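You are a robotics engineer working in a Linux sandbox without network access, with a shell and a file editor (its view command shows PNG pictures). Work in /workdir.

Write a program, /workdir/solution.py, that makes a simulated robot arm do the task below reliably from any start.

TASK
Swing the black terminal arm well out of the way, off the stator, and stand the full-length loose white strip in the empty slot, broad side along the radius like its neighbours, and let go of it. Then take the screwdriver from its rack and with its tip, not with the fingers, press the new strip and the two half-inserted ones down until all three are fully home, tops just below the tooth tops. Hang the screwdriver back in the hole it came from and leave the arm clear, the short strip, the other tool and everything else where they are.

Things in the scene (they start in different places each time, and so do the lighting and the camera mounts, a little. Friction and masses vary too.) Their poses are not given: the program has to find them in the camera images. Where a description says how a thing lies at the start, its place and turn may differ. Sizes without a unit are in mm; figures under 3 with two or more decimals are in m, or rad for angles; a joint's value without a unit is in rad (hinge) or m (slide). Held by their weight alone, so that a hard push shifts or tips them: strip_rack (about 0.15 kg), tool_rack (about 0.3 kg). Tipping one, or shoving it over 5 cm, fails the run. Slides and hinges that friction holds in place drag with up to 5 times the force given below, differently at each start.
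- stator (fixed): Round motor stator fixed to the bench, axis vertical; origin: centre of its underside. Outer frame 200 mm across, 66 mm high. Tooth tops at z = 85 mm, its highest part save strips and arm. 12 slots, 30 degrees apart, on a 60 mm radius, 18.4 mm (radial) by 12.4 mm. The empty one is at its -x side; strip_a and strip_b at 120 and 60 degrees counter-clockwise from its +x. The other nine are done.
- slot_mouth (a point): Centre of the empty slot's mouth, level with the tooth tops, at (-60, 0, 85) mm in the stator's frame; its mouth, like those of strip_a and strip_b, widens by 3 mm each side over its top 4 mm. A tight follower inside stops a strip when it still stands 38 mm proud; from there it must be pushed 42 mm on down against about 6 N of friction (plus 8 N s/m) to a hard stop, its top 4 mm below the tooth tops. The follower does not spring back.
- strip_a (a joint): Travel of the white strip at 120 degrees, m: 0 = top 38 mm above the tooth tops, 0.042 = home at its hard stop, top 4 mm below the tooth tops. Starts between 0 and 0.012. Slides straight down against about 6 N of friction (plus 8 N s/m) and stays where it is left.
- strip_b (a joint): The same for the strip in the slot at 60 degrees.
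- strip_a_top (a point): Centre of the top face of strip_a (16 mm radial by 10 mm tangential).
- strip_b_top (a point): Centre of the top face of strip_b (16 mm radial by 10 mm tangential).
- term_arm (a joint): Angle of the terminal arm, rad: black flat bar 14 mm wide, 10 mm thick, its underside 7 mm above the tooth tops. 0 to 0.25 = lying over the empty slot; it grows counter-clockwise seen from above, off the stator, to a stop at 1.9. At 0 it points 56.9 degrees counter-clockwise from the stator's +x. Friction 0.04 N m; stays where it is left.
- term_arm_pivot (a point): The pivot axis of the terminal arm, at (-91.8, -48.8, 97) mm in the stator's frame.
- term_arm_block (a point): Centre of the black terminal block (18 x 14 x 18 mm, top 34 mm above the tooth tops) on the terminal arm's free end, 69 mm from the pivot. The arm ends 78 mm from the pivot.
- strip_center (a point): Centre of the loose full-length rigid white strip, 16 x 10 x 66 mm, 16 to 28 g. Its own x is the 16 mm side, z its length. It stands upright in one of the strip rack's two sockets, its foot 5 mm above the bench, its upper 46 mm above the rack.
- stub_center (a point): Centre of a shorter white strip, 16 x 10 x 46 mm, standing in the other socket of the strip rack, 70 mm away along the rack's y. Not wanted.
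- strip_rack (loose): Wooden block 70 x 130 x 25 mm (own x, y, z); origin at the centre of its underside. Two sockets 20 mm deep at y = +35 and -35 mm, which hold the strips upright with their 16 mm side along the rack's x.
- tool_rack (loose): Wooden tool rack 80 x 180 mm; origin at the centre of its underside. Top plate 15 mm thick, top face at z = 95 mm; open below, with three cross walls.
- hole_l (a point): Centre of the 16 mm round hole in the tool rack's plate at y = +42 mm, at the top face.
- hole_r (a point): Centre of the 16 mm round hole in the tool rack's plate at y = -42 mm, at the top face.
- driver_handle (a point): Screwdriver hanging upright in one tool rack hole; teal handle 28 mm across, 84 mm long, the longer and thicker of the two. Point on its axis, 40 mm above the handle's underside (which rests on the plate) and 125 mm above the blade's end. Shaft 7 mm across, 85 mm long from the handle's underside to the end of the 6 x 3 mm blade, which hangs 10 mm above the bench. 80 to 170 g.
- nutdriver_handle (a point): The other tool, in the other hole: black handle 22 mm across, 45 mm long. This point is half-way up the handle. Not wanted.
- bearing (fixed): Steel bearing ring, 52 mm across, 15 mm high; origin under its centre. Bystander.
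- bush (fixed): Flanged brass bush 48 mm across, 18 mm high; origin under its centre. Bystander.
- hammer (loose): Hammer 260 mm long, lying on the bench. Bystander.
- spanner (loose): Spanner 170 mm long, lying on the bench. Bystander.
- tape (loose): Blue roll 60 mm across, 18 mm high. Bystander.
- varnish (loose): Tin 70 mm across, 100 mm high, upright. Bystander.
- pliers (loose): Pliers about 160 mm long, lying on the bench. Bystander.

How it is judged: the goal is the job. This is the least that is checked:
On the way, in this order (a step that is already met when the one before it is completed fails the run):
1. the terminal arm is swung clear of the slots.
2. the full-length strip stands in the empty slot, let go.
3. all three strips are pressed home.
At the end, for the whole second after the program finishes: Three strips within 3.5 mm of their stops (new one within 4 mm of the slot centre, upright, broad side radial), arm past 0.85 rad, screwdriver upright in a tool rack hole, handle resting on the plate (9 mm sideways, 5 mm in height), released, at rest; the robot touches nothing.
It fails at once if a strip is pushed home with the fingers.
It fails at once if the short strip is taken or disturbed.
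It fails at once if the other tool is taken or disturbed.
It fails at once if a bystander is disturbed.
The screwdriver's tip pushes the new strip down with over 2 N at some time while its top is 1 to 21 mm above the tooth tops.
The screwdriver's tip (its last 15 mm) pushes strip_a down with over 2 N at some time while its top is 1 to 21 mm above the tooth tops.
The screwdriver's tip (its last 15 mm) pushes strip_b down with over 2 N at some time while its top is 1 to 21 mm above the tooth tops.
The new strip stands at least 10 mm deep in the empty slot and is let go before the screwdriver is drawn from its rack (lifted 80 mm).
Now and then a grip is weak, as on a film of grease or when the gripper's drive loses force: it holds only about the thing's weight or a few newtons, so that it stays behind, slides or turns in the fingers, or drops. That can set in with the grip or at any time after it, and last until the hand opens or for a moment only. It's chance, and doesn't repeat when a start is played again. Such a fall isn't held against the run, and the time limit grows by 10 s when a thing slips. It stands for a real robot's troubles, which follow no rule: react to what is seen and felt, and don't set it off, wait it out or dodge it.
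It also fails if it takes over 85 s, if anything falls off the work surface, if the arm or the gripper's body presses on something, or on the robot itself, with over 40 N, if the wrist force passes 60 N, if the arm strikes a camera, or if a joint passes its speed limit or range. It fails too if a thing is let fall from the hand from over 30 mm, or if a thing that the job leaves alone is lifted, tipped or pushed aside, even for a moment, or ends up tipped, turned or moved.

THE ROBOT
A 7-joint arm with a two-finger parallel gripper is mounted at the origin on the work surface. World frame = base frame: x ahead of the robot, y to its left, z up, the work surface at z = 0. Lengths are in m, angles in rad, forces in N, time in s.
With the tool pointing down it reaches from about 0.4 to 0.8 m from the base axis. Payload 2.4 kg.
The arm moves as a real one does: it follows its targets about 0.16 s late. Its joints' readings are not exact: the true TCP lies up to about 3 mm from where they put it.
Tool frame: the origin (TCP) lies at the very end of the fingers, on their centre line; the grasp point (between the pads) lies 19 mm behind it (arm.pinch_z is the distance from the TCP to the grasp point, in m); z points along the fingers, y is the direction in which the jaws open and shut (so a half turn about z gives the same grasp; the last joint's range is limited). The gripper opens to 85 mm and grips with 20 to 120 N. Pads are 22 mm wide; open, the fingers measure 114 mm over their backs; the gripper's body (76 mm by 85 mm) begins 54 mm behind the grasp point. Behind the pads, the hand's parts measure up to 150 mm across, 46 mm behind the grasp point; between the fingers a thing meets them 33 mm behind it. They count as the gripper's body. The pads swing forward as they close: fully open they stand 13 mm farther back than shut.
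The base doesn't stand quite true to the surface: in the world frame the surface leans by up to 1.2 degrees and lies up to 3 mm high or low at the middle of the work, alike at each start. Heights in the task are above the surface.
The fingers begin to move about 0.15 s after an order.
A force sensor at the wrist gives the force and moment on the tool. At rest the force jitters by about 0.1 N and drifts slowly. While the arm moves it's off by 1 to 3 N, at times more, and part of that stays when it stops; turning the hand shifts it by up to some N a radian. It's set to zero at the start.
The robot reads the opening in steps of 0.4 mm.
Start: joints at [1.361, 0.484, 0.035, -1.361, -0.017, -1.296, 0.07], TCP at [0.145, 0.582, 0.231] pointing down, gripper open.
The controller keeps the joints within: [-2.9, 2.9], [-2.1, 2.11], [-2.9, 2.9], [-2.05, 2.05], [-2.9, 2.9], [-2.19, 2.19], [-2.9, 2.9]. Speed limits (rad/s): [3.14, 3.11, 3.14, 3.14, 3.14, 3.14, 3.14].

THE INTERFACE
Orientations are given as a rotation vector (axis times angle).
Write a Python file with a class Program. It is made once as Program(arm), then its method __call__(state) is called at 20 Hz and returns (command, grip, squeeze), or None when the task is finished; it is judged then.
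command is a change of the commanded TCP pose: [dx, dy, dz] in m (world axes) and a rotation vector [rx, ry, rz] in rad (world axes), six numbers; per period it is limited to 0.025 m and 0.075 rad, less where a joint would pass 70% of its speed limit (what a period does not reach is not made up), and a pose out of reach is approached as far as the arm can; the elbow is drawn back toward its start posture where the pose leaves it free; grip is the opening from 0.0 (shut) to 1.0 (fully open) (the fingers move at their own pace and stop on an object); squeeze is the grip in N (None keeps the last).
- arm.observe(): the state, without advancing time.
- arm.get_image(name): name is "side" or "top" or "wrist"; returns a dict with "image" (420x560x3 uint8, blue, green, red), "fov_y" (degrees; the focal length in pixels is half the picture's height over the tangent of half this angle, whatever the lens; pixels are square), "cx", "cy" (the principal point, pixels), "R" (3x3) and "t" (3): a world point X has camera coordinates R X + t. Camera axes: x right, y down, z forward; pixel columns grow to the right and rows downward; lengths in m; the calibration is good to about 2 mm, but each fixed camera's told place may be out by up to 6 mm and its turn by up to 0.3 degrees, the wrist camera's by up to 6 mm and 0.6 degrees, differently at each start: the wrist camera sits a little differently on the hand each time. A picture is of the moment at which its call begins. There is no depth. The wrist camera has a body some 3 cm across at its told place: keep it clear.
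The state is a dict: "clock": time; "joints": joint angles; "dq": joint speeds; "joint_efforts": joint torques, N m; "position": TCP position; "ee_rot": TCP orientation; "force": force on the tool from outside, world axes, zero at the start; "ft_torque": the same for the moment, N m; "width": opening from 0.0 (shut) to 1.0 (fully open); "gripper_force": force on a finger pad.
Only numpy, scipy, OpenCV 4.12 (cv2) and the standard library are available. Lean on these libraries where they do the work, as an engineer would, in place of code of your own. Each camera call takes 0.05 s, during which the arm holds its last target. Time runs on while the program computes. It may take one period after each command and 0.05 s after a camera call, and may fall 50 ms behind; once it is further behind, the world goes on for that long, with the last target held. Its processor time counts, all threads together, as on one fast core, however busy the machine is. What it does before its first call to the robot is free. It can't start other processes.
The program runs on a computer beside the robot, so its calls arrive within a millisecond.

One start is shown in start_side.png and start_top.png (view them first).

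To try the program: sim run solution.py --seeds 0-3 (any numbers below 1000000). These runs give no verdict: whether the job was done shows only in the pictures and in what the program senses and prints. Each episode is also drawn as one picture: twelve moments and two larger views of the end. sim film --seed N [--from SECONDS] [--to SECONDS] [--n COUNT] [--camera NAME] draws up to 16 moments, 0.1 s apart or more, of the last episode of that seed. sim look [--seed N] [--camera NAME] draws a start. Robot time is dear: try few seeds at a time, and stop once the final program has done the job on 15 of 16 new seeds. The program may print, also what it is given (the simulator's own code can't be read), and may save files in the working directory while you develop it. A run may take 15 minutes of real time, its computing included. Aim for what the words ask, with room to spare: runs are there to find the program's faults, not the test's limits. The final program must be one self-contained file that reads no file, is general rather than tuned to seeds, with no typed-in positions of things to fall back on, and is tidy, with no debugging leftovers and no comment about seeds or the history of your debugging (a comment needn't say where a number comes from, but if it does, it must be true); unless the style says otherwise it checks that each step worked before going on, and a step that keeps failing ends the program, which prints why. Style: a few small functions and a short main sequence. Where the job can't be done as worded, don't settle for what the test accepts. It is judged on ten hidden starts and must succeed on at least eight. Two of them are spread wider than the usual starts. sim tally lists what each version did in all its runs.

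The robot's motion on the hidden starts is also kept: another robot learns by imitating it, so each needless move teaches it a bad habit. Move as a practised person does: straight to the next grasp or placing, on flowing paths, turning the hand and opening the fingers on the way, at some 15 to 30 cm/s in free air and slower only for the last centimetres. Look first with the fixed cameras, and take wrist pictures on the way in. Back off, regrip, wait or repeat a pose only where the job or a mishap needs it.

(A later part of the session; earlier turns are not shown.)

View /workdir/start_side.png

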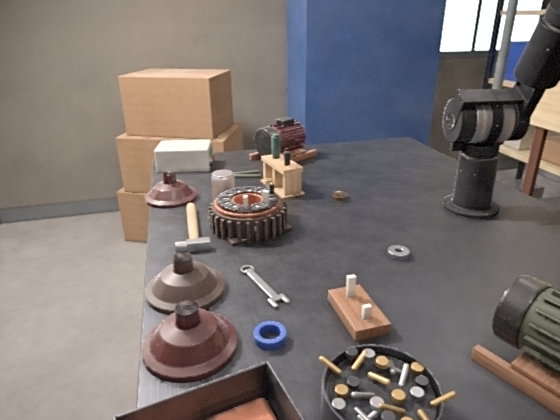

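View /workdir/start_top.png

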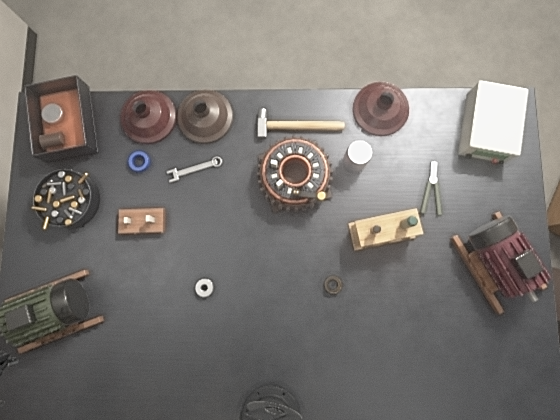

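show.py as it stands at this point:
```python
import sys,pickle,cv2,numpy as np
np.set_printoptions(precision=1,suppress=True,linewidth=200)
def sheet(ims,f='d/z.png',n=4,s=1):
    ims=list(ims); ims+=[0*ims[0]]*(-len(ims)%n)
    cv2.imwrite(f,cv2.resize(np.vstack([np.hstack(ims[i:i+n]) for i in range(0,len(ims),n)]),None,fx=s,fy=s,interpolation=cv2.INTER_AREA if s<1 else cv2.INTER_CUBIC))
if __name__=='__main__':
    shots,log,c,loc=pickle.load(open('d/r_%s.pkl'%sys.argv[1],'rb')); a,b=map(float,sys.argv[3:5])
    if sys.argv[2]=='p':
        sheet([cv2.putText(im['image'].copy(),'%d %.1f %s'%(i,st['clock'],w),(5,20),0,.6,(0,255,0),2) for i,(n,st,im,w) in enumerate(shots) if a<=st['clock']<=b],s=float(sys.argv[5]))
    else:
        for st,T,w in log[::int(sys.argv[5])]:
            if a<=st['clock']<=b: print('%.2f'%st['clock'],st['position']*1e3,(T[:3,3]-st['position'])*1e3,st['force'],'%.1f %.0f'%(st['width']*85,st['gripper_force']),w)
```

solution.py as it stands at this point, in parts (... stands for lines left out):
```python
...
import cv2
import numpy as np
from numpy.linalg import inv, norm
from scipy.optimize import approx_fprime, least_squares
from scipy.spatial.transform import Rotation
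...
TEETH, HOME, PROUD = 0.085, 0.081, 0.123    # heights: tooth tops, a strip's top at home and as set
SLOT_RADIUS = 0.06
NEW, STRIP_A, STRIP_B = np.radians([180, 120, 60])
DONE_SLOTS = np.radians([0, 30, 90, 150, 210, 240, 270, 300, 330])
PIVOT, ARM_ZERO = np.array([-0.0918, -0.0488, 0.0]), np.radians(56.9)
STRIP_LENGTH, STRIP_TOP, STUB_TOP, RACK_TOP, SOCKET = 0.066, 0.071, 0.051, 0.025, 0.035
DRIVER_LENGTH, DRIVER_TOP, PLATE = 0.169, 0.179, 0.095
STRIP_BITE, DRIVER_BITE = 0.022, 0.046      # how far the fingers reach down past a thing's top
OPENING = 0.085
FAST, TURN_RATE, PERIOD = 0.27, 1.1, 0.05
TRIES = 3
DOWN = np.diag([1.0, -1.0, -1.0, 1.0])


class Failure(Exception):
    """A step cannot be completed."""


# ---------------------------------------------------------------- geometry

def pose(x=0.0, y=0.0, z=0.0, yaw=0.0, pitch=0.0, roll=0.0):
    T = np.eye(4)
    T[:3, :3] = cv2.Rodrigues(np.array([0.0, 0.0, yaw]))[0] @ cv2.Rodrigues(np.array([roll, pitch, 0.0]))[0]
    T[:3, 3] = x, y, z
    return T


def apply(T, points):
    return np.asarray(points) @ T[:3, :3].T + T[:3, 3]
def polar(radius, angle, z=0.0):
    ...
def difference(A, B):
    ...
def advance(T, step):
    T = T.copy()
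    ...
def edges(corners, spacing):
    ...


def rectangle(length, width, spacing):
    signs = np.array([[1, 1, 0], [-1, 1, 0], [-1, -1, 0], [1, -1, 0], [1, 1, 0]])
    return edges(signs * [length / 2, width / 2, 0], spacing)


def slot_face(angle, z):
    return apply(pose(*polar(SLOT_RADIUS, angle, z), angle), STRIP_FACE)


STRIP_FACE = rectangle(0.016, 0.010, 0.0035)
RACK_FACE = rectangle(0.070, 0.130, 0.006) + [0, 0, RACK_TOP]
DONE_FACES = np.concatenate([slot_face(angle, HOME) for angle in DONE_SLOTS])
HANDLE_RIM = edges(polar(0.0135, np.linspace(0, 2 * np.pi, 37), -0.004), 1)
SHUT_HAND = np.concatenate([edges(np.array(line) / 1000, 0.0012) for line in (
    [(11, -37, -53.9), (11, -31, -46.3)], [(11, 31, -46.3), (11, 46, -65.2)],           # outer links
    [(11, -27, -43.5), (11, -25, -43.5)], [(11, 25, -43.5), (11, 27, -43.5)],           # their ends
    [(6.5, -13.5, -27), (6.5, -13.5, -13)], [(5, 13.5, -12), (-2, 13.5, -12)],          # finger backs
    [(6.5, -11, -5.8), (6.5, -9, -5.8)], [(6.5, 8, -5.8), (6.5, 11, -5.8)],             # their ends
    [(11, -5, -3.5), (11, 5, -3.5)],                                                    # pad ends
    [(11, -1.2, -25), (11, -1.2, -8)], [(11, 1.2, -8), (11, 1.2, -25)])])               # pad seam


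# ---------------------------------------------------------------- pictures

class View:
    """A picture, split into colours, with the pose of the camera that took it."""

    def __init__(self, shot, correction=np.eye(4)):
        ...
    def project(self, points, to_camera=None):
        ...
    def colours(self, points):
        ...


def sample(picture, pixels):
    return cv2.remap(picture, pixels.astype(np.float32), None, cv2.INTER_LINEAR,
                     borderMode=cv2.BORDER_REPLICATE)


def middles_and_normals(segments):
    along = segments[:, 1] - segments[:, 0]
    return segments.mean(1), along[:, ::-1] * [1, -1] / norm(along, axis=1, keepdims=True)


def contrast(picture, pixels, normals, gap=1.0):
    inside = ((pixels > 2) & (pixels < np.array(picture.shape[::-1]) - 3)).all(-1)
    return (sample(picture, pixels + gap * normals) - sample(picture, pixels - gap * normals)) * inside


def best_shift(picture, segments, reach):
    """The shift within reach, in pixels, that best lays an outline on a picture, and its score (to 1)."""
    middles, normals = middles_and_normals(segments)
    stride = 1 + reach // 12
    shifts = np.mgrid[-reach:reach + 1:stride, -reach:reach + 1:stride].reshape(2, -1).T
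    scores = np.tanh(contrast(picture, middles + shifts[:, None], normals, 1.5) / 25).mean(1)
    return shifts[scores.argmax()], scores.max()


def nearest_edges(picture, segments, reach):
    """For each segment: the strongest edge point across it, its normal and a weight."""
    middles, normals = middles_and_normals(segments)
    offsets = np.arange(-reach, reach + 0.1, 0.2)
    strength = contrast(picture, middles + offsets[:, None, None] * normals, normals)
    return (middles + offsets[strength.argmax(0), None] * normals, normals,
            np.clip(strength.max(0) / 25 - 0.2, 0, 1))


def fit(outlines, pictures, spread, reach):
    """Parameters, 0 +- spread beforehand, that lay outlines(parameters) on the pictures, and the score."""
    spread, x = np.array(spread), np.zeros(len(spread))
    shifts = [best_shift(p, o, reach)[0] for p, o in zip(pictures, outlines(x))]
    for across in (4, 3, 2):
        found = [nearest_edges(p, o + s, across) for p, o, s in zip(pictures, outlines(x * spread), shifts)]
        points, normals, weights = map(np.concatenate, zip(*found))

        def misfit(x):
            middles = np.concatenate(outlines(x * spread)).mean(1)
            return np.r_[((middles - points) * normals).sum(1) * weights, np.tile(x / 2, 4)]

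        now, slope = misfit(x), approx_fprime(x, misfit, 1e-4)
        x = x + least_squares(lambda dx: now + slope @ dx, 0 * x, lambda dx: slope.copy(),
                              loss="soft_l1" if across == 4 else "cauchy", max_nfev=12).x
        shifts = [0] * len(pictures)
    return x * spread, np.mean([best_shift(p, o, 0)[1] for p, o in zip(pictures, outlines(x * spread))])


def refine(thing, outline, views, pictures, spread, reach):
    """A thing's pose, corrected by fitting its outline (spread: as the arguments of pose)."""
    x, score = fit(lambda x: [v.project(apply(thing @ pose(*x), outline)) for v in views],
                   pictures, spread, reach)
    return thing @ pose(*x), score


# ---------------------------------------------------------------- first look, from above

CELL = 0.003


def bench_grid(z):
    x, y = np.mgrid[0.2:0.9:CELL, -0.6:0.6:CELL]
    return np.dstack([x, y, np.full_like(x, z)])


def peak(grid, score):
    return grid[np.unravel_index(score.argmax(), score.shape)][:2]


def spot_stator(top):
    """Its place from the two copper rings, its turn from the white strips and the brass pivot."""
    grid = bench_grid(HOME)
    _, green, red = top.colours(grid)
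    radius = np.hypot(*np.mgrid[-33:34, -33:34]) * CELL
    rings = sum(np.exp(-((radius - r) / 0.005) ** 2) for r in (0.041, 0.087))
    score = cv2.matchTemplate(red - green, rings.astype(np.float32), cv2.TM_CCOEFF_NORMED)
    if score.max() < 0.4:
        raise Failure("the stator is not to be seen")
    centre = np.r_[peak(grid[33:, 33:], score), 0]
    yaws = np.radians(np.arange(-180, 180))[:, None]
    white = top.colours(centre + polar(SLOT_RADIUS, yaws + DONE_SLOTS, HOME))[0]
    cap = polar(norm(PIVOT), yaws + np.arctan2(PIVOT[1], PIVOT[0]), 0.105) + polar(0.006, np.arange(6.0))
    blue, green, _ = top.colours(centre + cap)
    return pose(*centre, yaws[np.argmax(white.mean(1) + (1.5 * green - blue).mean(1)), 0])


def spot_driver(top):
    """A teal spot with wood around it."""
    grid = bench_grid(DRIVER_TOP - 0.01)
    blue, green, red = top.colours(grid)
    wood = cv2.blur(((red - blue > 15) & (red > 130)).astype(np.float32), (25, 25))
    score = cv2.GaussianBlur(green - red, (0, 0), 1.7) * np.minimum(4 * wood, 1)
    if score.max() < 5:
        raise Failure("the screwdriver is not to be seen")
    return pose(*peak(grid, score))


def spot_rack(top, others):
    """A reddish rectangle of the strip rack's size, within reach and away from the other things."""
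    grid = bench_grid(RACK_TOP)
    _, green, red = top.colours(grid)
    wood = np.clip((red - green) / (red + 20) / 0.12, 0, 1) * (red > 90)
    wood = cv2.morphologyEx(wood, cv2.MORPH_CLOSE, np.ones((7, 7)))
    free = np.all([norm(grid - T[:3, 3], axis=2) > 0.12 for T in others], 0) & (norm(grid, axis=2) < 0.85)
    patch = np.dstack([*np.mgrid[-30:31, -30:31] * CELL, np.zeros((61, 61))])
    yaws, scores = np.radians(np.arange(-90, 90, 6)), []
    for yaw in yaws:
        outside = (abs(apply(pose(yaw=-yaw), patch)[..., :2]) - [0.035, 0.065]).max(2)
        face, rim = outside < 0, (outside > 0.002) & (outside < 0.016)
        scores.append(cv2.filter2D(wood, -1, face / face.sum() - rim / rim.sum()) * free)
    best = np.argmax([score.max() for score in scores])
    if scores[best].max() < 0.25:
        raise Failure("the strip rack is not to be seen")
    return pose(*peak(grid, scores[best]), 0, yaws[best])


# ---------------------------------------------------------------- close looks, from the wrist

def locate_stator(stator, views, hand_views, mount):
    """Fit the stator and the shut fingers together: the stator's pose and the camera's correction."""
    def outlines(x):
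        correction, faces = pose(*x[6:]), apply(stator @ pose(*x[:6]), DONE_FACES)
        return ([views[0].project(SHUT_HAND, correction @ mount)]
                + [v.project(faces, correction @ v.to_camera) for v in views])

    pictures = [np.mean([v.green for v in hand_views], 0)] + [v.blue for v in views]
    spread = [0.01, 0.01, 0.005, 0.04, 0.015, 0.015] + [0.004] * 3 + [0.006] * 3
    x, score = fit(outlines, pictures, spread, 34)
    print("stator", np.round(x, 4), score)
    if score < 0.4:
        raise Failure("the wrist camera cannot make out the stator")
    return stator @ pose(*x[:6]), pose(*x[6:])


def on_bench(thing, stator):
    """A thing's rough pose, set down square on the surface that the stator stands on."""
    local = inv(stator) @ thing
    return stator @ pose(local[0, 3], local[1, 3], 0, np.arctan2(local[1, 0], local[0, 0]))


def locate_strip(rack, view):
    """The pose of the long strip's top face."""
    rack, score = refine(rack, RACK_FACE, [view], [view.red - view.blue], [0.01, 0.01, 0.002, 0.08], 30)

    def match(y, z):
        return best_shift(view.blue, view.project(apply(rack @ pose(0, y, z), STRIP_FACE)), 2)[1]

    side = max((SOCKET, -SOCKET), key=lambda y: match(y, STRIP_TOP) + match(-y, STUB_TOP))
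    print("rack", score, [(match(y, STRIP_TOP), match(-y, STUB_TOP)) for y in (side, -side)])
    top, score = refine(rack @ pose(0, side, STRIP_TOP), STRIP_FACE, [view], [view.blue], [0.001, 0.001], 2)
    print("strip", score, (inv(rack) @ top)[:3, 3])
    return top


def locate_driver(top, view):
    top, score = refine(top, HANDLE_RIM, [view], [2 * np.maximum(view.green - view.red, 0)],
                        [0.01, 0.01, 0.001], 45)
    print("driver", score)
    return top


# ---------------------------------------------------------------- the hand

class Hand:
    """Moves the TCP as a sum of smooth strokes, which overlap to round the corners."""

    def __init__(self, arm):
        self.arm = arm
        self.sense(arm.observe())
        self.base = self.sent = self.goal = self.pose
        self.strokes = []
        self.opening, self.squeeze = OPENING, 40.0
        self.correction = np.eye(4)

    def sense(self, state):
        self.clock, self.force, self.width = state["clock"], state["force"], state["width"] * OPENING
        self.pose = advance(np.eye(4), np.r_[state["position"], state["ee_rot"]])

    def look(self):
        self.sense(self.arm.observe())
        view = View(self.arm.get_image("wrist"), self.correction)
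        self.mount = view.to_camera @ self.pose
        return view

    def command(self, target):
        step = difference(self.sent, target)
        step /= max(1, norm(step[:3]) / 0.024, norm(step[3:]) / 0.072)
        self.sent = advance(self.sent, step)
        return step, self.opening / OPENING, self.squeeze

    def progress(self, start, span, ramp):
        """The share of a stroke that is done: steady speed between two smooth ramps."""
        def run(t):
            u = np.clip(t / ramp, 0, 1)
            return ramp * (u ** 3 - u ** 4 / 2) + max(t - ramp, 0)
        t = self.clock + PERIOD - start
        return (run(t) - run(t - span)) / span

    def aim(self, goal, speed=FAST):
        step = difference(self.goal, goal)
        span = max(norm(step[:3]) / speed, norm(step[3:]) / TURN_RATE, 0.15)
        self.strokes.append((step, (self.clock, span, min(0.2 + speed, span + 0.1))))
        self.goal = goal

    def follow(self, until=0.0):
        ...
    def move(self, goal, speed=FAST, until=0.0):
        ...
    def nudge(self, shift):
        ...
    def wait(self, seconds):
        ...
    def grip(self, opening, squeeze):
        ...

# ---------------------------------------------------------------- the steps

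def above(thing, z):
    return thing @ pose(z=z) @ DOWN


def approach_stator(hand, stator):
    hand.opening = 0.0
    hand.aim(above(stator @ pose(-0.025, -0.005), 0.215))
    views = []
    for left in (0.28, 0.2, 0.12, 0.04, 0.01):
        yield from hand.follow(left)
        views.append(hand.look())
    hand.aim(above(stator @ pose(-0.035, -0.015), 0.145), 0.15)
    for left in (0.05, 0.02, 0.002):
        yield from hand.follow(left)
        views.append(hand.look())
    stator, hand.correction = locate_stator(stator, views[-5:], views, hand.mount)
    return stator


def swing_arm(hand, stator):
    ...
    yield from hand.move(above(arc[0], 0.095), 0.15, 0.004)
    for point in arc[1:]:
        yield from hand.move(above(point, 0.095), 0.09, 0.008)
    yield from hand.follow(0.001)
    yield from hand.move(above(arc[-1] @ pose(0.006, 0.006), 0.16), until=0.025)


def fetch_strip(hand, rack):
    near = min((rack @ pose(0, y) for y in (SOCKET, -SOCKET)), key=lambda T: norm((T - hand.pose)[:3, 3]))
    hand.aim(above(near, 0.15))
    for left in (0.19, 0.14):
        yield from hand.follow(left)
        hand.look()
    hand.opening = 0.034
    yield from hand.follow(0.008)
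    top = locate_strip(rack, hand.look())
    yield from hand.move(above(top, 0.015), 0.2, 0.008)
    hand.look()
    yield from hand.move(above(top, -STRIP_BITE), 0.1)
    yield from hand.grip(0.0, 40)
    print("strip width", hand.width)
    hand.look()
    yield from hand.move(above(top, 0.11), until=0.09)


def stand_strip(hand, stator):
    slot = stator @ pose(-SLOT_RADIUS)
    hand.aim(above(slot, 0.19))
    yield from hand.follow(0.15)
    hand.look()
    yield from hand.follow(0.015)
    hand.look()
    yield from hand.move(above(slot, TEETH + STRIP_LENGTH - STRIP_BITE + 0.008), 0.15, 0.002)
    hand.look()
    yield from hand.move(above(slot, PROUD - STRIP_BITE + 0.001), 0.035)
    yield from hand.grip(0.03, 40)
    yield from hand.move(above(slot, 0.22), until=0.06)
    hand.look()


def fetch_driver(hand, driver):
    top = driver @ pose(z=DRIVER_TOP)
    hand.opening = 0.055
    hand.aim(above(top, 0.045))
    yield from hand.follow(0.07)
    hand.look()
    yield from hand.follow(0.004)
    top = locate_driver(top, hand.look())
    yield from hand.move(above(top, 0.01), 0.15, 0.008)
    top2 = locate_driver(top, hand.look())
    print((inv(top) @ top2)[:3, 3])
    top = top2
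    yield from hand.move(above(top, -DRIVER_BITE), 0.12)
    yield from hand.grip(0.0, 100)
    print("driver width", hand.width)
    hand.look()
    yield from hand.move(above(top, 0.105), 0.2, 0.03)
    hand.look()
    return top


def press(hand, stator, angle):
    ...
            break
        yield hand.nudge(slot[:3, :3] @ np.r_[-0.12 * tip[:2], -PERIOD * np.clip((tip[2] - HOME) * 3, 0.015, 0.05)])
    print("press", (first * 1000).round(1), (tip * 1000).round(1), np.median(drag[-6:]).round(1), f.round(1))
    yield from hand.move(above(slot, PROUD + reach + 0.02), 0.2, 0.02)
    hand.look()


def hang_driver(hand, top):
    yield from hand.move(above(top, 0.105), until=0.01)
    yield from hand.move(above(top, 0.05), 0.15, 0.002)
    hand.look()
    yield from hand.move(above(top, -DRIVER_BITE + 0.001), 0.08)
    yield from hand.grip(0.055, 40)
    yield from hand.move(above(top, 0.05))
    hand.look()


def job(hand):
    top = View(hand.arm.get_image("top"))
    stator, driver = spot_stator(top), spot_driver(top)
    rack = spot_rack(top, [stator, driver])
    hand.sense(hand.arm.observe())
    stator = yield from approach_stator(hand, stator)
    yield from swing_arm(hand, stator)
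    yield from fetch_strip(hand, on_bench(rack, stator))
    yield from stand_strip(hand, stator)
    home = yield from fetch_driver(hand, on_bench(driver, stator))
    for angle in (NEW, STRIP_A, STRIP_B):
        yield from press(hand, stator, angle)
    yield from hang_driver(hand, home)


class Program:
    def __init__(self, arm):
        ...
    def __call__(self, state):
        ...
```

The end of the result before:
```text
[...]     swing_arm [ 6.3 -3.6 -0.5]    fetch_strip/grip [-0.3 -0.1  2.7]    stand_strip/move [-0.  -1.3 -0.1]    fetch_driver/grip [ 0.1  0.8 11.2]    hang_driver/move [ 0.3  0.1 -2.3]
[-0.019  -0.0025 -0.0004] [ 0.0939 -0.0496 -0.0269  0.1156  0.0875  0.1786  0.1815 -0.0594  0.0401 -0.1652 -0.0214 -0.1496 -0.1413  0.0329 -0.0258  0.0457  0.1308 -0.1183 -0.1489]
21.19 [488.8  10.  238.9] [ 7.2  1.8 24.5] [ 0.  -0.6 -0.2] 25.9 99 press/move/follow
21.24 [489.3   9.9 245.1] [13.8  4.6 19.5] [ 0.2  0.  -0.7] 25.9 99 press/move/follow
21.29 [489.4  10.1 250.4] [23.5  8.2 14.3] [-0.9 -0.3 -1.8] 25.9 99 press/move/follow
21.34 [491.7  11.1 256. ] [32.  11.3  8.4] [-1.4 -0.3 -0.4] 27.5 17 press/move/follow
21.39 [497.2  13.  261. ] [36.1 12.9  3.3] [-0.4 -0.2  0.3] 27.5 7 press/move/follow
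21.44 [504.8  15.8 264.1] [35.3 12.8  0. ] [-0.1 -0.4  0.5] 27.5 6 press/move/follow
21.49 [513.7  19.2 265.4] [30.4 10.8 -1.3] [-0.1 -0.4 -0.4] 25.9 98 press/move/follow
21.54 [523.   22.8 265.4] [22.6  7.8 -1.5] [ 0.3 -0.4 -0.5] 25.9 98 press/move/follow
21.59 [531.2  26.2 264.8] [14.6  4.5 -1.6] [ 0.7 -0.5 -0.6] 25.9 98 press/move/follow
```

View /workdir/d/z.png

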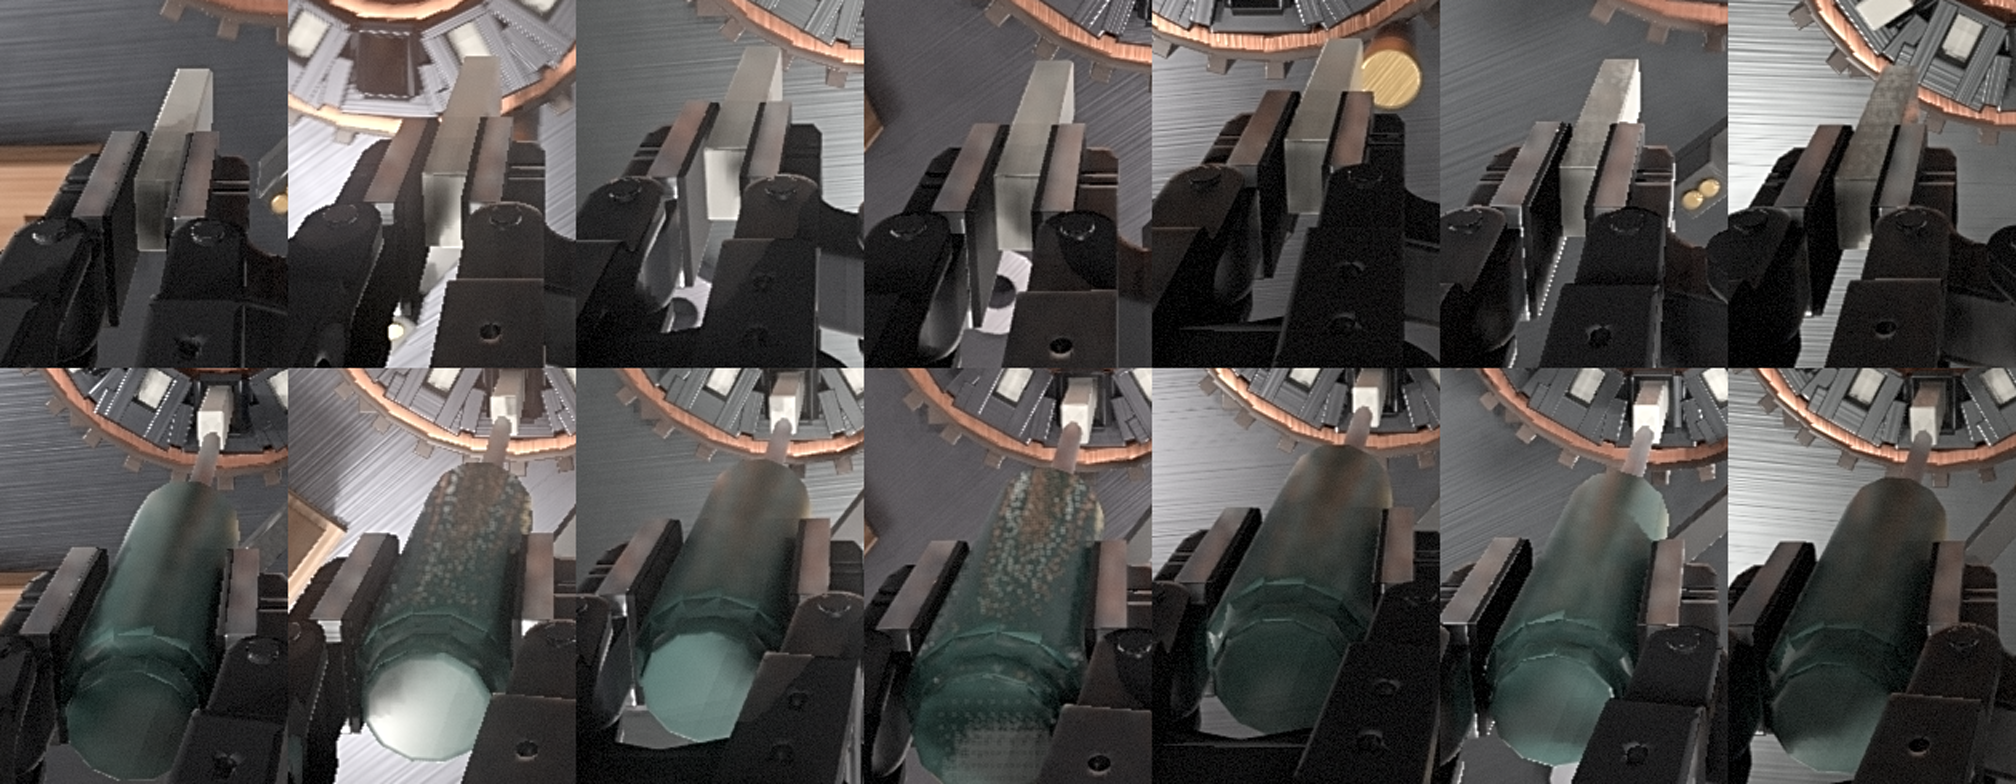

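```bash
cd /workdir; cat > t5.py <<'E'
from solution import *
from show import sheet
import pickle,glob
np.set_printoptions(precision=4)
ims=[];ims2=[];ims3=[];acc=0
r,z=np.meshgrid(np.arange(0,18,.1),np.arange(8,-180,-.5)); 
for f in sorted(glob.glob('d/r_*.pkl')):
    shots,log,c,loc=pickle.load(open(f,'rb'))
    if 'home' not in loc: continue
    s=[x for x in shots if x[3]=='fetch_driver'][2]; v=View(s[2],c); u=v.project(loc['home'][:3,3]).astype(int)
    ims.append(cv2.resize(s[2]['image'][u[1]-70:u[1]+50,u[0]-45:u[0]+45],None,fx=3,fy=3,interpolation=cv2.INTER_CUBIC))
    s=[x for x in shots if x[3]=='stand_strip'][-1]; v=View(s[2],c); u=v.project(apply(loc['stator'],[-.06,0,.123])).astype(int)
    ims2.append(cv2.resize(s[2]['image'][u[1]-80:u[1]+40,u[0]-45:u[0]+45],None,fx=3,fy=3,interpolation=cv2.INTER_CUBIC))
    s=[x for x in shots if x[3]=='press'][0]; v=View(s[2],c); a=s[1]; H=advance(np.eye(4),np.r_[a['position'],a['ee_rot']])
    stop=[log[i+1][0]['position'] for i in range(len(log)-1) if log[i][2]=='press' and log[i+1][2]!='press'][0]
    bite=.169-(stop[2]-(-.003-.019*(stop[0]-.604)-.0025*stop[1])-.081); print(f,bite)
    th,zz=np.meshgrid(np.linspace(-1.4,1.0,270),np.arange(.012,-.1,-.0002))
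    im=cv2.remap(s[2]['image'],v.project(apply(H@pose(z=-bite)@DOWN,polar(.014,th,zz))).astype('f4'),None,cv2.INTER_CUBIC)
    im=(255*(im/255)**.6).astype('u1'); im[10::50,::6]=(0,0,255); ims3.append(im)
    sc={}
    for R in np.arange(.009,.014,.00025):
        o=v.project(apply(H@pose(z=-bite)@DOWN,edges(polar(R,np.linspace(0,6.28,49)),1))); m,n=middles_and_normals(o)
        sh=np.mgrid[-8:9,-8:9].reshape(2,-1).T; q=np.tanh(abs(contrast(v.green,m+sh[:,None],n))/20).mean(1); sc[R]=(q.max(),tuple(sh[q.argmax()]))
    R=max(sc,key=sc.get); print(R,sc[R])
cv2.imwrite('d/z.png',np.vstack([np.hstack(i) for i in (ims,ims2,ims3)]))
E
python3 t5.py
```

View /workdir/d/z.png

```text
d/r_1068.pkl 0.04683858785375862
0.01025 (np.float32(0.5416395), (np.int64(-2), np.int64(2)))
d/r_1162.pkl 0.04543799386675011
0.009 (np.float32(0.88350457), (np.int64(0), np.int64(2)))
d/r_1241.pkl 0.04743802592505926
0.01 (np.float32(0.7010045), (np.int64(0), np.int64(3)))
d/r_2231.pkl 0.05347758985765107
0.0095 (np.float32(0.29410374), (np.int64(-8), np.int64(3)))
d/r_3112.pkl 0.051293977967889995
0.01 (np.float32(0.6446926), (np.int64(-2), np.int64(-8)))
d/r_7178.pkl 0.04324794157794207
0.0105 (np.float32(0.5560505), (np.int64(-1), np.int64(8)))
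d/r_7595.pkl 0.04760715142338699
0.01025 (np.float32(0.48445642), (np.int64(3), np.int64(3)))
```

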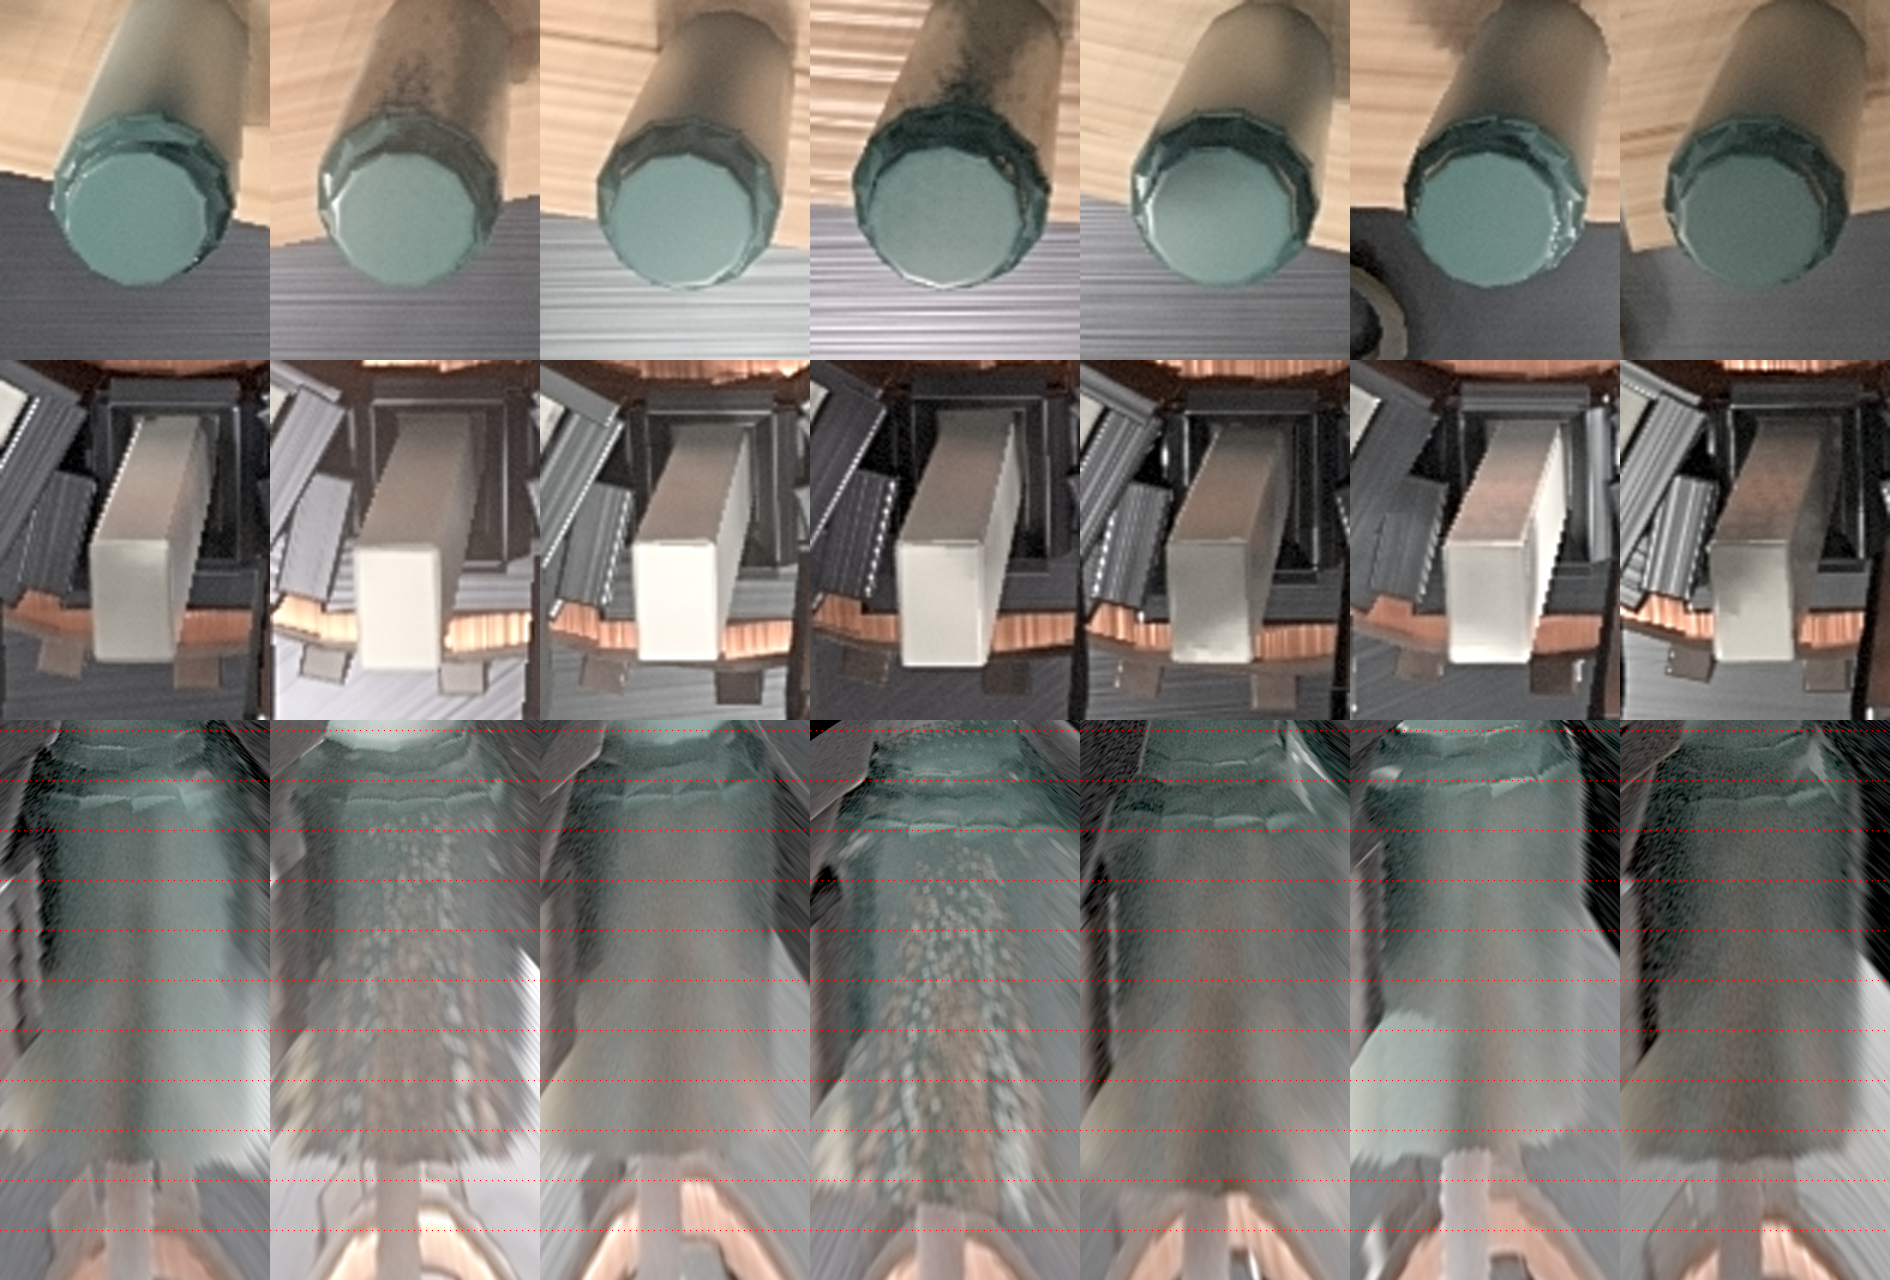

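```bash
cd /workdir; cp solution.py v1.py; python3 - <<'E'
s=open('v1.py').read()
def cut(a,b): return s[s.index(a):s.index(b)]
L='# ---------------------------------------------------------------- '
head=s[:s.index('class Failure')]+'''class Failure(Exception):
    """A step cannot be completed."""


class Lost(Exception):
    """The thing in the hand has left the fingers."""


'''
geo=cut(L+'geometry','def slot_face')+'''def arc(radius, z, half_angle=np.pi):
    return edges(polar(radius, np.linspace(-half_angle, half_angle, 25), z), 1)


def slot(angle, z=0.0):
    return pose(*polar(SLOT_RADIUS, angle, z))


def wires(lines, spacing):
    return np.concatenate([edges(np.array(line) / 1000, spacing) for line in lines])


# The work surface as the robot's base stands to it, which is alike at each start.
BENCH = pose(0.6, 0.0, -0.003, pitch=0.019, roll=-0.0025)

# Outlines to be laid on pictures. The strip's and the screwdriver's have their origin at the lower end.
STRIP_FACE = rectangle(0.016, 0.010, 0.0035)
RACK_FACE = rectangle(0.070, 0.130, 0.006) + [0, 0, RACK_TOP]
DONE_FACES = np.concatenate([apply(slot(a, HOME) @ pose(yaw=a), STRIP_FACE) for a in DONE_SLOTS])
HANDLE_TOP = np.concatenate([arc(0.010, DRIVER_LENGTH), arc(0.0137, DRIVER_LENGTH - 0.004, 1.6)])
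HELD_DRIVER = np.concatenate([HANDLE_TOP, arc(0.014, DRIVER_LENGTH - 0.076, 1.2)])
HELD_STRIP = np.concatenate([
    wires([[(x, -4, z), (x, 4, z)] for x, z in ((8, 0), (8, 66), (-8, 66))], 0.0007),
    wires([[(8, y, 0), (8, y, 66)] for y in (5, -5)], 0.008)])
SHUT_HAND = wires([
    [(11, -37, -53.8), (11, -30.3, -45.5), (11, -27.5, -43.7), (11, -24.3, -43.6), (11, -21.5, -45.4)],
    [(11, 21.5, -45.6), (11, 24.3, -43.8), (11, 27.5, -43.7), (11, 30.5, -45.4), (11, 46, -64.7)],
    [(6.5, -13.4, -28), (6.5, -13.4, -11), (6.5, -11.2, -7), (6.5, -9.5, -6.7)],
    [(6.5, 7.5, -6.7), (6.5, 11.2, -7), (6.5, 13.4, -11), (0, 13.4, -11)],
    [(11, -6.7, -36), (11, -6.7, -4.3), (11, 6.7, -4.3), (11, 6.7, -36)],
    [(11, -1.4, -35), (11, -1.4, -8)], [(11, 1.4, -35), (11, 1.4, -8)],
    [(13.5, -12.3, -49), (13.5, -13.6, -59)], [(13.5, 2.8, -49), (13.5, 3.4, -59)]], 0.0012)


'''
pics=cut(L+'pictures','def middles_and_normals')+'''def middles_and_normals(segments):
    start, end = segments[..., 0, :], segments[..., 1, :]
    across = (end - start)[..., ::-1] * [1, -1]
    return (start + end) / 2, across / np.hypot(across[..., :1], across[..., 1:])


class Edges:
    """The edges in one plane of a picture; if signed, only those with the brighter side to the left."""

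    def __init__(self, plane, signed=True):
        self.plane, self.signed = plane, signed

    def contrast(self, pixels, normals):
        step = sample(self.plane, pixels + normals) - sample(self.plane, pixels - normals)
        rows, columns = self.plane.shape
        inside = (abs(pixels[..., 0] - columns / 2) < columns / 2 - 3) & (abs(pixels[..., 1] - rows / 2) < rows / 2 - 3)
        return (step if self.signed else abs(step)) * inside / 25

    def scores(self, outlines):
        """How well each of several outlines, given in pixels, lies on edges: 1 at best."""
        middles, normals = middles_and_normals(np.asarray(outlines))
        return np.tanh(self.contrast(middles, 1.4 * normals)).mean(1)

    def best_shift(self, outline, reach):
        """The shift within reach, in pixels, that suits an outline best, and its score."""
        middles, normals = middles_and_normals(outline)
        stride = 1 + reach // 20
        shifts = np.mgrid[-reach:reach + 1:stride, -reach:reach + 1:stride].reshape(2, -1).T
        scores = np.tanh(self.contrast(middles + shifts[:, None], 1.4 * normals)).mean(1)
        return shifts[scores.argmax()], scores.max()

    def nearest(self, outline, reach):
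        """For each segment: the strongest edge point across it, its normal and a weight."""
        middles, normals = middles_and_normals(outline)
        offsets = np.arange(-reach, reach + 0.1, 0.2)
        strength = self.contrast(middles + offsets[:, None, None] * normals, normals)
        return middles + offsets[strength.argmax(0), None] * normals, normals, np.clip(strength.max(0) - 0.2, 0, 1)


def fit(outlines, pictures, spread, reaches):
    """Parameters, 0 +- spread beforehand, that lay outlines(parameters) on the pictures, and their scores."""
    spread, x = np.array(spread), np.zeros(len(spread))
    shifts = [p.best_shift(o, reach)[0] for p, o, reach in zip(pictures, outlines(x), reaches)]
    for across, loss in ((3, "soft_l1"), (2, "cauchy"), (1.4, "cauchy")):
        found = [p.nearest(o + s, across) for p, o, s in zip(pictures, outlines(x * spread), shifts)]
        points, normals, weights = map(np.concatenate, zip(*found))

        def misfit(x):
            middles = np.concatenate(outlines(x * spread)).mean(1)
            return np.r_[((middles - points) * normals).sum(1) * weights, np.tile(x / 3, 18)]

        now, slope = misfit(x), approx_fprime(x, misfit, 1e-4)
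        x = x + least_squares(lambda dx: now + slope @ dx, 0 * x, lambda dx: slope.copy(), loss=loss, max_nfev=12).x
        shifts = [0] * len(pictures)
    return x * spread, [p.scores([o])[0] for p, o in zip(pictures, outlines(x * spread))]


def refine(thing, outline, view, picture, spread, reach):
    """A thing's pose, corrected by fitting its outline (spread: as the arguments of pose), and the score."""
    x, scores = fit(lambda x: [view.project(apply(thing @ pose(*x), outline))], [picture], spread, [reach])
    return thing @ pose(*x), scores[0]


'''
first=cut(L+'first look',L+'close looks')
first=first.replace('''def bench_grid(z):
    x, y = np.mgrid[0.2:0.9:CELL, -0.6:0.6:CELL]
    return np.dstack([x, y, np.full_like(x, z)])


def peak(grid, score):
    return grid[np.unravel_index(score.argmax(), score.shape)][:2]
''','''def bench_grid(z):
    x, y = np.mgrid[-0.4:0.33:CELL, -0.6:0.6:CELL]
    return apply(BENCH, np.dstack([x, y, np.full_like(x, z)]))


def peak(grid, score):
    """The place on the bench under the grid's best point."""
    return BENCH @ pose(*apply(inv(BENCH), grid[np.unravel_index(score.argmax(), score.shape)])[:2])
''').replace("np.r_[peak(grid[33:, 33:], score), 0]","peak(grid[33:, 33:], score)").replace("centre + polar(SLOT_RADIUS, yaws + DONE_SLOTS, HOME)","apply(centre, polar(SLOT_RADIUS, yaws + DONE_SLOTS, HOME))").replace("centre + cap","apply(centre, cap)").replace("pose(*centre, yaws[","centre @ pose(yaw=yaws[").replace("pose(*peak(grid, score))","peak(grid, score)").replace("pose(*peak(grid, scores[best]), 0, yaws[best])","peak(grid, scores[best]) @ pose(yaw=yaws[best])")
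close=L+'''close looks, from the wrist

def locate_stator(stator, views, mount):
    """Fit the stator and the shut fingers together: the stator's pose and the camera mount's correction."""
    fingers = Edges(np.mean([v.red for v in views], 0), signed=False)
    shifts = np.mgrid[-8:8.1:0.67, -8:8.1:0.67, -4:5:4].reshape(3, -1).T / 1000
    tried = views[0].project(apply(mount, SHUT_HAND[::2]) + shifts[:, None, None], np.eye(4))
    rough, views = pose(*shifts[fingers.scores(tried).argmax()]), views[-5:]

    def outlines(x):
        correction, faces = pose(*x[6:]) @ rough, apply(stator @ pose(*x[:6]), DONE_FACES)
        return ([views[0].project(SHUT_HAND, correction @ mount)]
                + [v.project(faces, correction @ v.to_camera) for v in views])

    spread = [0.01, 0.01, 0.001, 0.04, 0.002, 0.002] + [0.004] * 3 + [0.006] * 3
    x, scores = fit(outlines, [fingers] + [Edges(v.blue) for v in views], spread, [0] + [36] * len(views))
    print("stator", np.round(x, 4), rough[:3, 3].round(4), np.round(scores, 2))#D
    if scores[0] > 0.4 and np.median(scores[1:]) > 0.4:
        return stator @ pose(*x[:6]), pose(*x[6:]) @ rough


def block_over_stator(view, stator):
    """Whether the terminal block's brass screws are still to be seen early in their swing."""
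    angles = ARM_ZERO + np.arange(-0.05, 1.15, 0.02)[:, None]
    blue, green, red = view.colours(apply(stator, PIVOT + polar(np.arange(0.063, 0.076, 0.001), angles, 0.12)))
    print("block", (2 * green - red - blue).mean(1).max())#D
    return (2 * green - red - blue).mean(1).max() > 18


def face_score(view, top, reach):
    return Edges(view.blue).best_shift(view.project(apply(top, STRIP_FACE)), reach)[1]


def locate_socket(view, rack):
    """Where the long strip's foot stands in the rack."""
    rack, score = refine(rack, RACK_FACE, view, Edges(view.red - view.blue), [0.01, 0.01, 0.0002, 0.08], 30)
    rack, score = refine(rack, RACK_FACE, view, Edges(view.red - view.blue), [0.01, 0.01, 0.0002, 0.08], 2)
    match = {y: face_score(view, rack @ pose(0, y, STRIP_TOP), 2) + face_score(view, rack @ pose(0, -y, STUB_TOP), 2)
             for y in (SOCKET, -SOCKET)}
    side = max(match, key=match.get)
    print("rack", round(score, 2), np.round(list(match.values()), 2))#D
    if score > 0.35 and match[side] > match[-side] + 0.2:
        return rack @ pose(0, side, STRIP_TOP - STRIP_LENGTH)


def locate_strip(view, foot):
    """The foot of a strip that stands about here, if there is one."""
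    foot, score = refine(foot, STRIP_FACE + [0, 0, STRIP_LENGTH], view, Edges(view.blue), [0.002, 0.002], 5)
    print("strip", round(score, 2))#D
    if score > 0.5:
        return foot


def locate_driver(view, tip):
    """The tip of the screwdriver if it hangs about here: first by its colour, then by its edges."""
    teal = Edges(3 * np.clip(view.green - view.red, -4, 25))
    tip, colour = refine(tip, arc(0.013, DRIVER_LENGTH - 0.003), view, teal, [0.01, 0.01], 45)
    t0 = tip#D
    tip, score = refine(tip, HANDLE_TOP, view, Edges(view.green, signed=False), [0.002, 0.002], 5)
    print("driver", round(colour, 2), round(score, 2), (inv(t0) @ tip)[:2, 3].round(4), tip[:3, 3].round(4))#D
    if colour > 0.15 and score > 0.35:
        return tip


def locate_held(views, mount, held, outline):
    """A thing's pose in the hand, anew if it has plainly slid or turned between the pads."""
    picture = Edges(np.mean([v.green for v in views], 0), signed=False)
    pad = pose(z=-0.015)
    turned = [pad @ pose(pitch=a) @ inv(pad) @ held for a in np.arange(-0.3, 0.301, 0.01)]
    slides = np.arange(-0.036, 0.0141, 0.001)
    tried = np.concatenate([apply(T, outline) + slides[:, None, None, None] * T[:3, 2] for T in turned])
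    scores = picture.scores(views[0].project(tried, mount))
    ends = np.concatenate([T[:3, 3] + slides[:, None] * T[:3, 2] for T in turned])
    unmoved = (abs(ends - held[:3, 3]) < [0.002, 0.002, 0.0025]).all(1)
    turn, slide = divmod(scores.argmax(), len(slides))
    print("held", round(scores.max(), 2), round(scores[unmoved].max(), 2), ((ends[scores.argmax()] - held[:3, 3]) * 1000).round(1))#D
    if scores.max() < max(scores[unmoved].max() + 0.1, 0.45):
        return held
    return turned[turn] @ pose(z=slides[slide])


'''
open('solution.py','w').write(head+geo+pics+first+close+s[s.index(L+'the hand'):])
E
cat > t6.py <<'E'
from solution import *
import pickle,glob,time
np.set_printoptions(precision=4,suppress=True,linewidth=200)
for f in sorted(glob.glob('d/r_*.pkl')):
    shots,log,c,loc=pickle.load(open(f,'rb')); print('==',f)
    top=View(shots[0][2]); s=spot_stator(top); d=spot_driver(top); r=spot_rack(top,[s,d])
    S=[x for x in shots if x[3].startswith('approach')]
    V=[View(x[2]) for x in S]; a=S[-1][1]; mount=V[-1].to_camera@advance(np.eye(4),np.r_[a['position'],a['ee_rot']])
    t=time.time(); s,c=locate_stator(s,V,mount); t1=time.time()-t; mount=c@mount
    W=lambda n:[View(x[2],c) for x in shots if x[3]==n]
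    block_over_stator(W('approach_stator')[-3],s)
    if 'home' not in loc: continue
    v=W('fetch_strip'); block_over_stator(v[1],s); k=locate_socket(v[2],r); locate_strip(v[3],k)
    v=W('stand_strip'); locate_strip(v[0],k)
    locate_held(v[:2],mount,pose(z=.044)@DOWN,HELD_STRIP);locate_held(v[2:3],mount,pose(z=.044)@DOWN,HELD_STRIP)
    locate_strip(v[3],s@slot(NEW,.057))
    for v in W('fetch_driver')[1:3]+W('hang_driver')[1:]: locate_driver(v,d@pose(z=.01))
    for v in W('fetch_driver')[3:]+W('press')[::2]+W('hang_driver')[:1]: t=time.time();locate_held([v],mount,pose(z=.123)@DOWN,HELD_DRIVER)
    print(t1,time.time()-t)
E
OMP_NUM_THREADS=1 python3 t6.py
```

```text
== d/r_1068.pkl
stator [-0.0091 -0.0019  0.0008  0.0135 -0.0001  0.0004 -0.0005 -0.0004 -0.0026  0.0049  0.0106  0.0015] [-0.0006  0.0047  0.004 ] [0.77 0.7  0.99 0.98 0.98 0.98]
block -0.3448017
block -3.1862981
rack 0.76 [0.62 1.99]
strip 1.0
strip 0.32
held 0.64 0.64 [-1.2  0.   2. ]
held 0.68 0.66 [-6.   0.  15.8]
strip 0.69
driver 0.87 0.67 [-0.0016 -0.0002] [ 0.5405 -0.2881  0.0089]
driver 0.87 0.76 [-0.0017  0.0002] [ 0.5404 -0.2877  0.0089]
driver 0.91 0.74 [-0.0015  0.0001] [ 0.5402 -0.2867  0.0089]
held 0.53 0.53 [ 0.  0. -1.]
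held 0.63 0.63 [ 0.  0. -1.]
held 0.52 0.52 [ 0.  0. -1.]
held 0.58 0.58 [ 0.  0. -1.]
held 0.58 0.58 [ 0.  0. -1.]
held 0.61 0.61 [ 0.  0. -1.]
0.10706806182861328 0.041628360748291016
== d/r_1162.pkl
stator [-0.0055 -0.0056 -0.0004  0.0116  0.0005 -0.0001 -0.0011  0.0015  0.0006  0.0021  0.0069  0.0095] [ 0.0021  0.     -0.004 ] [0.89 0.53 0.83 0.98 1.   0.99]
block -2.9942157
block -1.3458533
rack 0.8 [0.6  1.92]
strip 0.74
strip 0.37
held 0.64 0.64 [-0.6  0.  -1. ]
held 0.68 0.68 [-0.6  0.  -0. ]
strip 0.84
driver 0.49 0.61 [-0.0012  0.0014] [0.5707 0.2561 0.0069]
driver 0.64 0.73 [-0.001   0.0004] [0.571  0.2555 0.0069]
driver 0.62 0.73 [-0.001   0.0006] [0.5711 0.2559 0.0069]
held 0.55 0.55 [1.4 0.  1. ]
held 0.61 0.61 [0. 0. 2.]
held 0.65 0.65 [0. 0. 1.]
held 0.65 0.65 [0. 0. 1.]
held 0.66 0.66 [1.4 0.  1. ]
held 0.61 0.61 [-1.4  0.   1. ]
0.07788491249084473 0.04321932792663574
== d/r_1241.pkl
stator [ 0.0026  0.0009 -0.     -0.0057  0.0001  0.0004 -0.0005 -0.0008 -0.0011 -0.0054  0.003  -0.0022] [-0.0006 -0.002   0.004 ] [0.89 0.64 0.84 0.99 0.99 0.95]
block -0.9984976
block 2.9954176
rack 0.83 [0.37 1.99]
strip 0.99
strip 0.21
held 0.79 0.79 [-1.2  0.   2. ]
held 0.83 0.83 [-0.6  0.   2. ]
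strip 0.99
driver 0.56 0.75 [-0.0008 -0.    ] [ 0.42   -0.2568  0.0111]
driver 0.71 0.73 [-0.0008  0.0002] [ 0.4198 -0.2574  0.0111]
driver 0.72 0.78 [-0.0007  0.0001] [ 0.4198 -0.2562  0.0111]
held 0.59 0.59 [ 0.  0. -2.]
held 0.68 0.63 [-1.3  0.  -3. ]
held 0.53 0.5 [-1.3  0.  -3. ]
held 0.54 0.51 [-1.3  0.  -3. ]
held 0.56 0.52 [-1.3  0.  -3. ]
held 0.66 0.65 [-1.3  0.  -3. ]
0.0833892822265625 0.04167509078979492
== d/r_1409.pkl
stator [-0.0046  0.0023 -0.0004 -0.0078  0.0007  0.0004  0.0004 -0.0002 -0.0003 -0.0038 -0.0016 -0.0029] [-0.0006  0.     -0.004 ] [0.85 0.71 0.95 0.94 0.95 0.97]
block -0.6583534
== d/r_2231.pkl
stator [-0.002   0.0042 -0.0003  0.0161  0.0003  0.0003 -0.0002 -0.0004 -0.0019 -0.0018  0.0004 -0.0013] [ 0.0014  0.0014 -0.004 ] [0.91 0.54 0.79 0.99 0.99 0.99]
block -0.39077523
block -4.4841495
rack 0.87 [0.24 1.99]
strip 0.99
strip 0.19
held 0.62 0.62 [-0.6  0.  -0. ]
held 0.84 0.84 [-1.2  0.   2. ]
strip 0.9
driver 0.87 0.87 [-0.0009 -0.    ] [ 0.5595 -0.3007  0.0085]
driver 0.84 0.78 [-0.001   0.0001] [ 0.5599 -0.3012  0.0085]
driver 0.86 0.81 [-0.001   0.0002] [ 0.5599 -0.3007  0.0085]
held 0.48 0.47 [-8.6  0.  33.8]
held 0.6 0.6 [0. 0. 1.]
held 0.51 0.41 [39.4  0.  30.4]
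held 0.47 0.45 [49.8  0.  28.7]
held 0.49 0.43 [31.1  0.   7.7]
held 0.66 0.65 [0. 0. 3.]
0.07616305351257324 0.042157649993896484
== d/r_3112.pkl
stator [-0.0004 -0.0004 -0.0004  0.0013  0.0002  0.0008 -0.0001  0.0003 -0.      0.006   0.0031  0.0022] [ 0.0007 -0.0047  0.    ] [0.9  0.67 0.8  1.   1.   0.96]
block -0.09607872
block -0.75871396
rack 0.86 [1.97 0.65]
strip 1.0
strip 0.14
held 0.7 0.7 [-0.6  0.   1. ]
held 0.76 0.76 [-0.6  0.   1. ]
strip 0.81
driver 0.86 0.75 [-0.0014  0.0006] [0.6103 0.3323 0.006 ]
driver 0.87 0.87 [-0.0012  0.0002] [0.6106 0.3323 0.006 ]
driver 0.89 0.86 [-0.0011  0.0003] [0.6105 0.3338 0.006 ]
held 0.58 0.57 [ 2.7  0.  -1. ]
held 0.65 0.64 [ 2.7  0.  -1. ]
held 0.51 0.48 [ 2.7  0.  -1. ]
held 0.58 0.58 [ 1.4  0.  -1. ]
held 0.57 0.57 [ 1.4  0.  -1. ]
held 0.66 0.62 [ 2.7  0.  -1. ]
0.06959199905395508 0.04144883155822754
== d/r_5036.pkl
stator [-0.0012  0.0029 -0.0003  0.0091  0.0007  0.0002 -0.0013 -0.      0.0011 -0.0068  0.0055 -0.0038] [-0.002  0.    -0.004] [0.85 0.62 0.78 0.99 0.98 0.99]
block 1.7507513
== d/r_7178.pkl
stator [-0.0041  0.0043 -0.0004  0.0152  0.0002 -0.     -0.0011  0.0002  0.0013  0.0048  0.0097 -0.0004] [-0.0026  0.0014 -0.004 ] [0.87 0.6  0.79 0.99 1.   0.99]
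block 8.608699
block -0.13972355
rack 0.7 [1.9  0.21]
strip 0.96
strip 0.0
held 0.77 0.66 [-1.3  0.   5. ]
held 0.72 0.68 [-1.3  0.   5. ]
strip 0.82
driver 0.77 0.8 [-0.0013  0.0002] [ 0.4771 -0.2588  0.01  ]
driver 0.85 0.8 [-0.0013  0.0005] [ 0.4774 -0.2583  0.01  ]
driver 0.89 0.83 [-0.0016  0.0006] [ 0.4768 -0.2582  0.01  ]
held 0.52 0.52 [-1.4  0.   1. ]
held 0.63 0.6 [-2.8  0.   1. ]
held 0.52 0.52 [-1.4  0.   1. ]
held 0.51 0.49 [-2.8  0.   1. ]
held 0.54 0.54 [-1.4  0.   1. ]
held 0.61 0.61 [-2.8  0.   1. ]
0.07934379577636719 0.043857574462890625
== d/r_7595.pkl
stator [ 0.0003  0.0009 -0.0002  0.0044  0.0001  0.0003  0.0002 -0.0004 -0.0017 -0.0043 -0.     -0.0008] [-0.0047  0.0027  0.004 ] [0.92 0.88 0.98 0.99 0.99 0.98]
block -0.2418119
block 1.92503
rack 0.78 [0.29 1.99]
strip 0.99
strip 0.16
held 0.69 0.69 [-1.2  0.  -0. ]
held 0.67 0.67 [-0.6  0.  -0. ]
strip 0.85
driver 0.74 0.69 [-0.0018 -0.0001] [ 0.4542 -0.2916  0.0105]
driver 0.72 0.67 [-0.0017  0.0005] [ 0.4542 -0.2918  0.0105]
driver 0.78 0.7 [-0.0013  0.0005] [ 0.4543 -0.2922  0.0105]
held 0.49 0.49 [-1.4  0.  -2. ]
held 0.57 0.57 [-1.4  0.  -2. ]
held 0.55 0.55 [-1.4  0.  -1. ]
held 0.55 0.55 [ 0.  0. -2.]
held 0.53 0.53 [-1.4  0.  -2. ]
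held 0.52 0.52 [-1.4  0.  -2. ]
0.07177019119262695 0.0398554801940918
```

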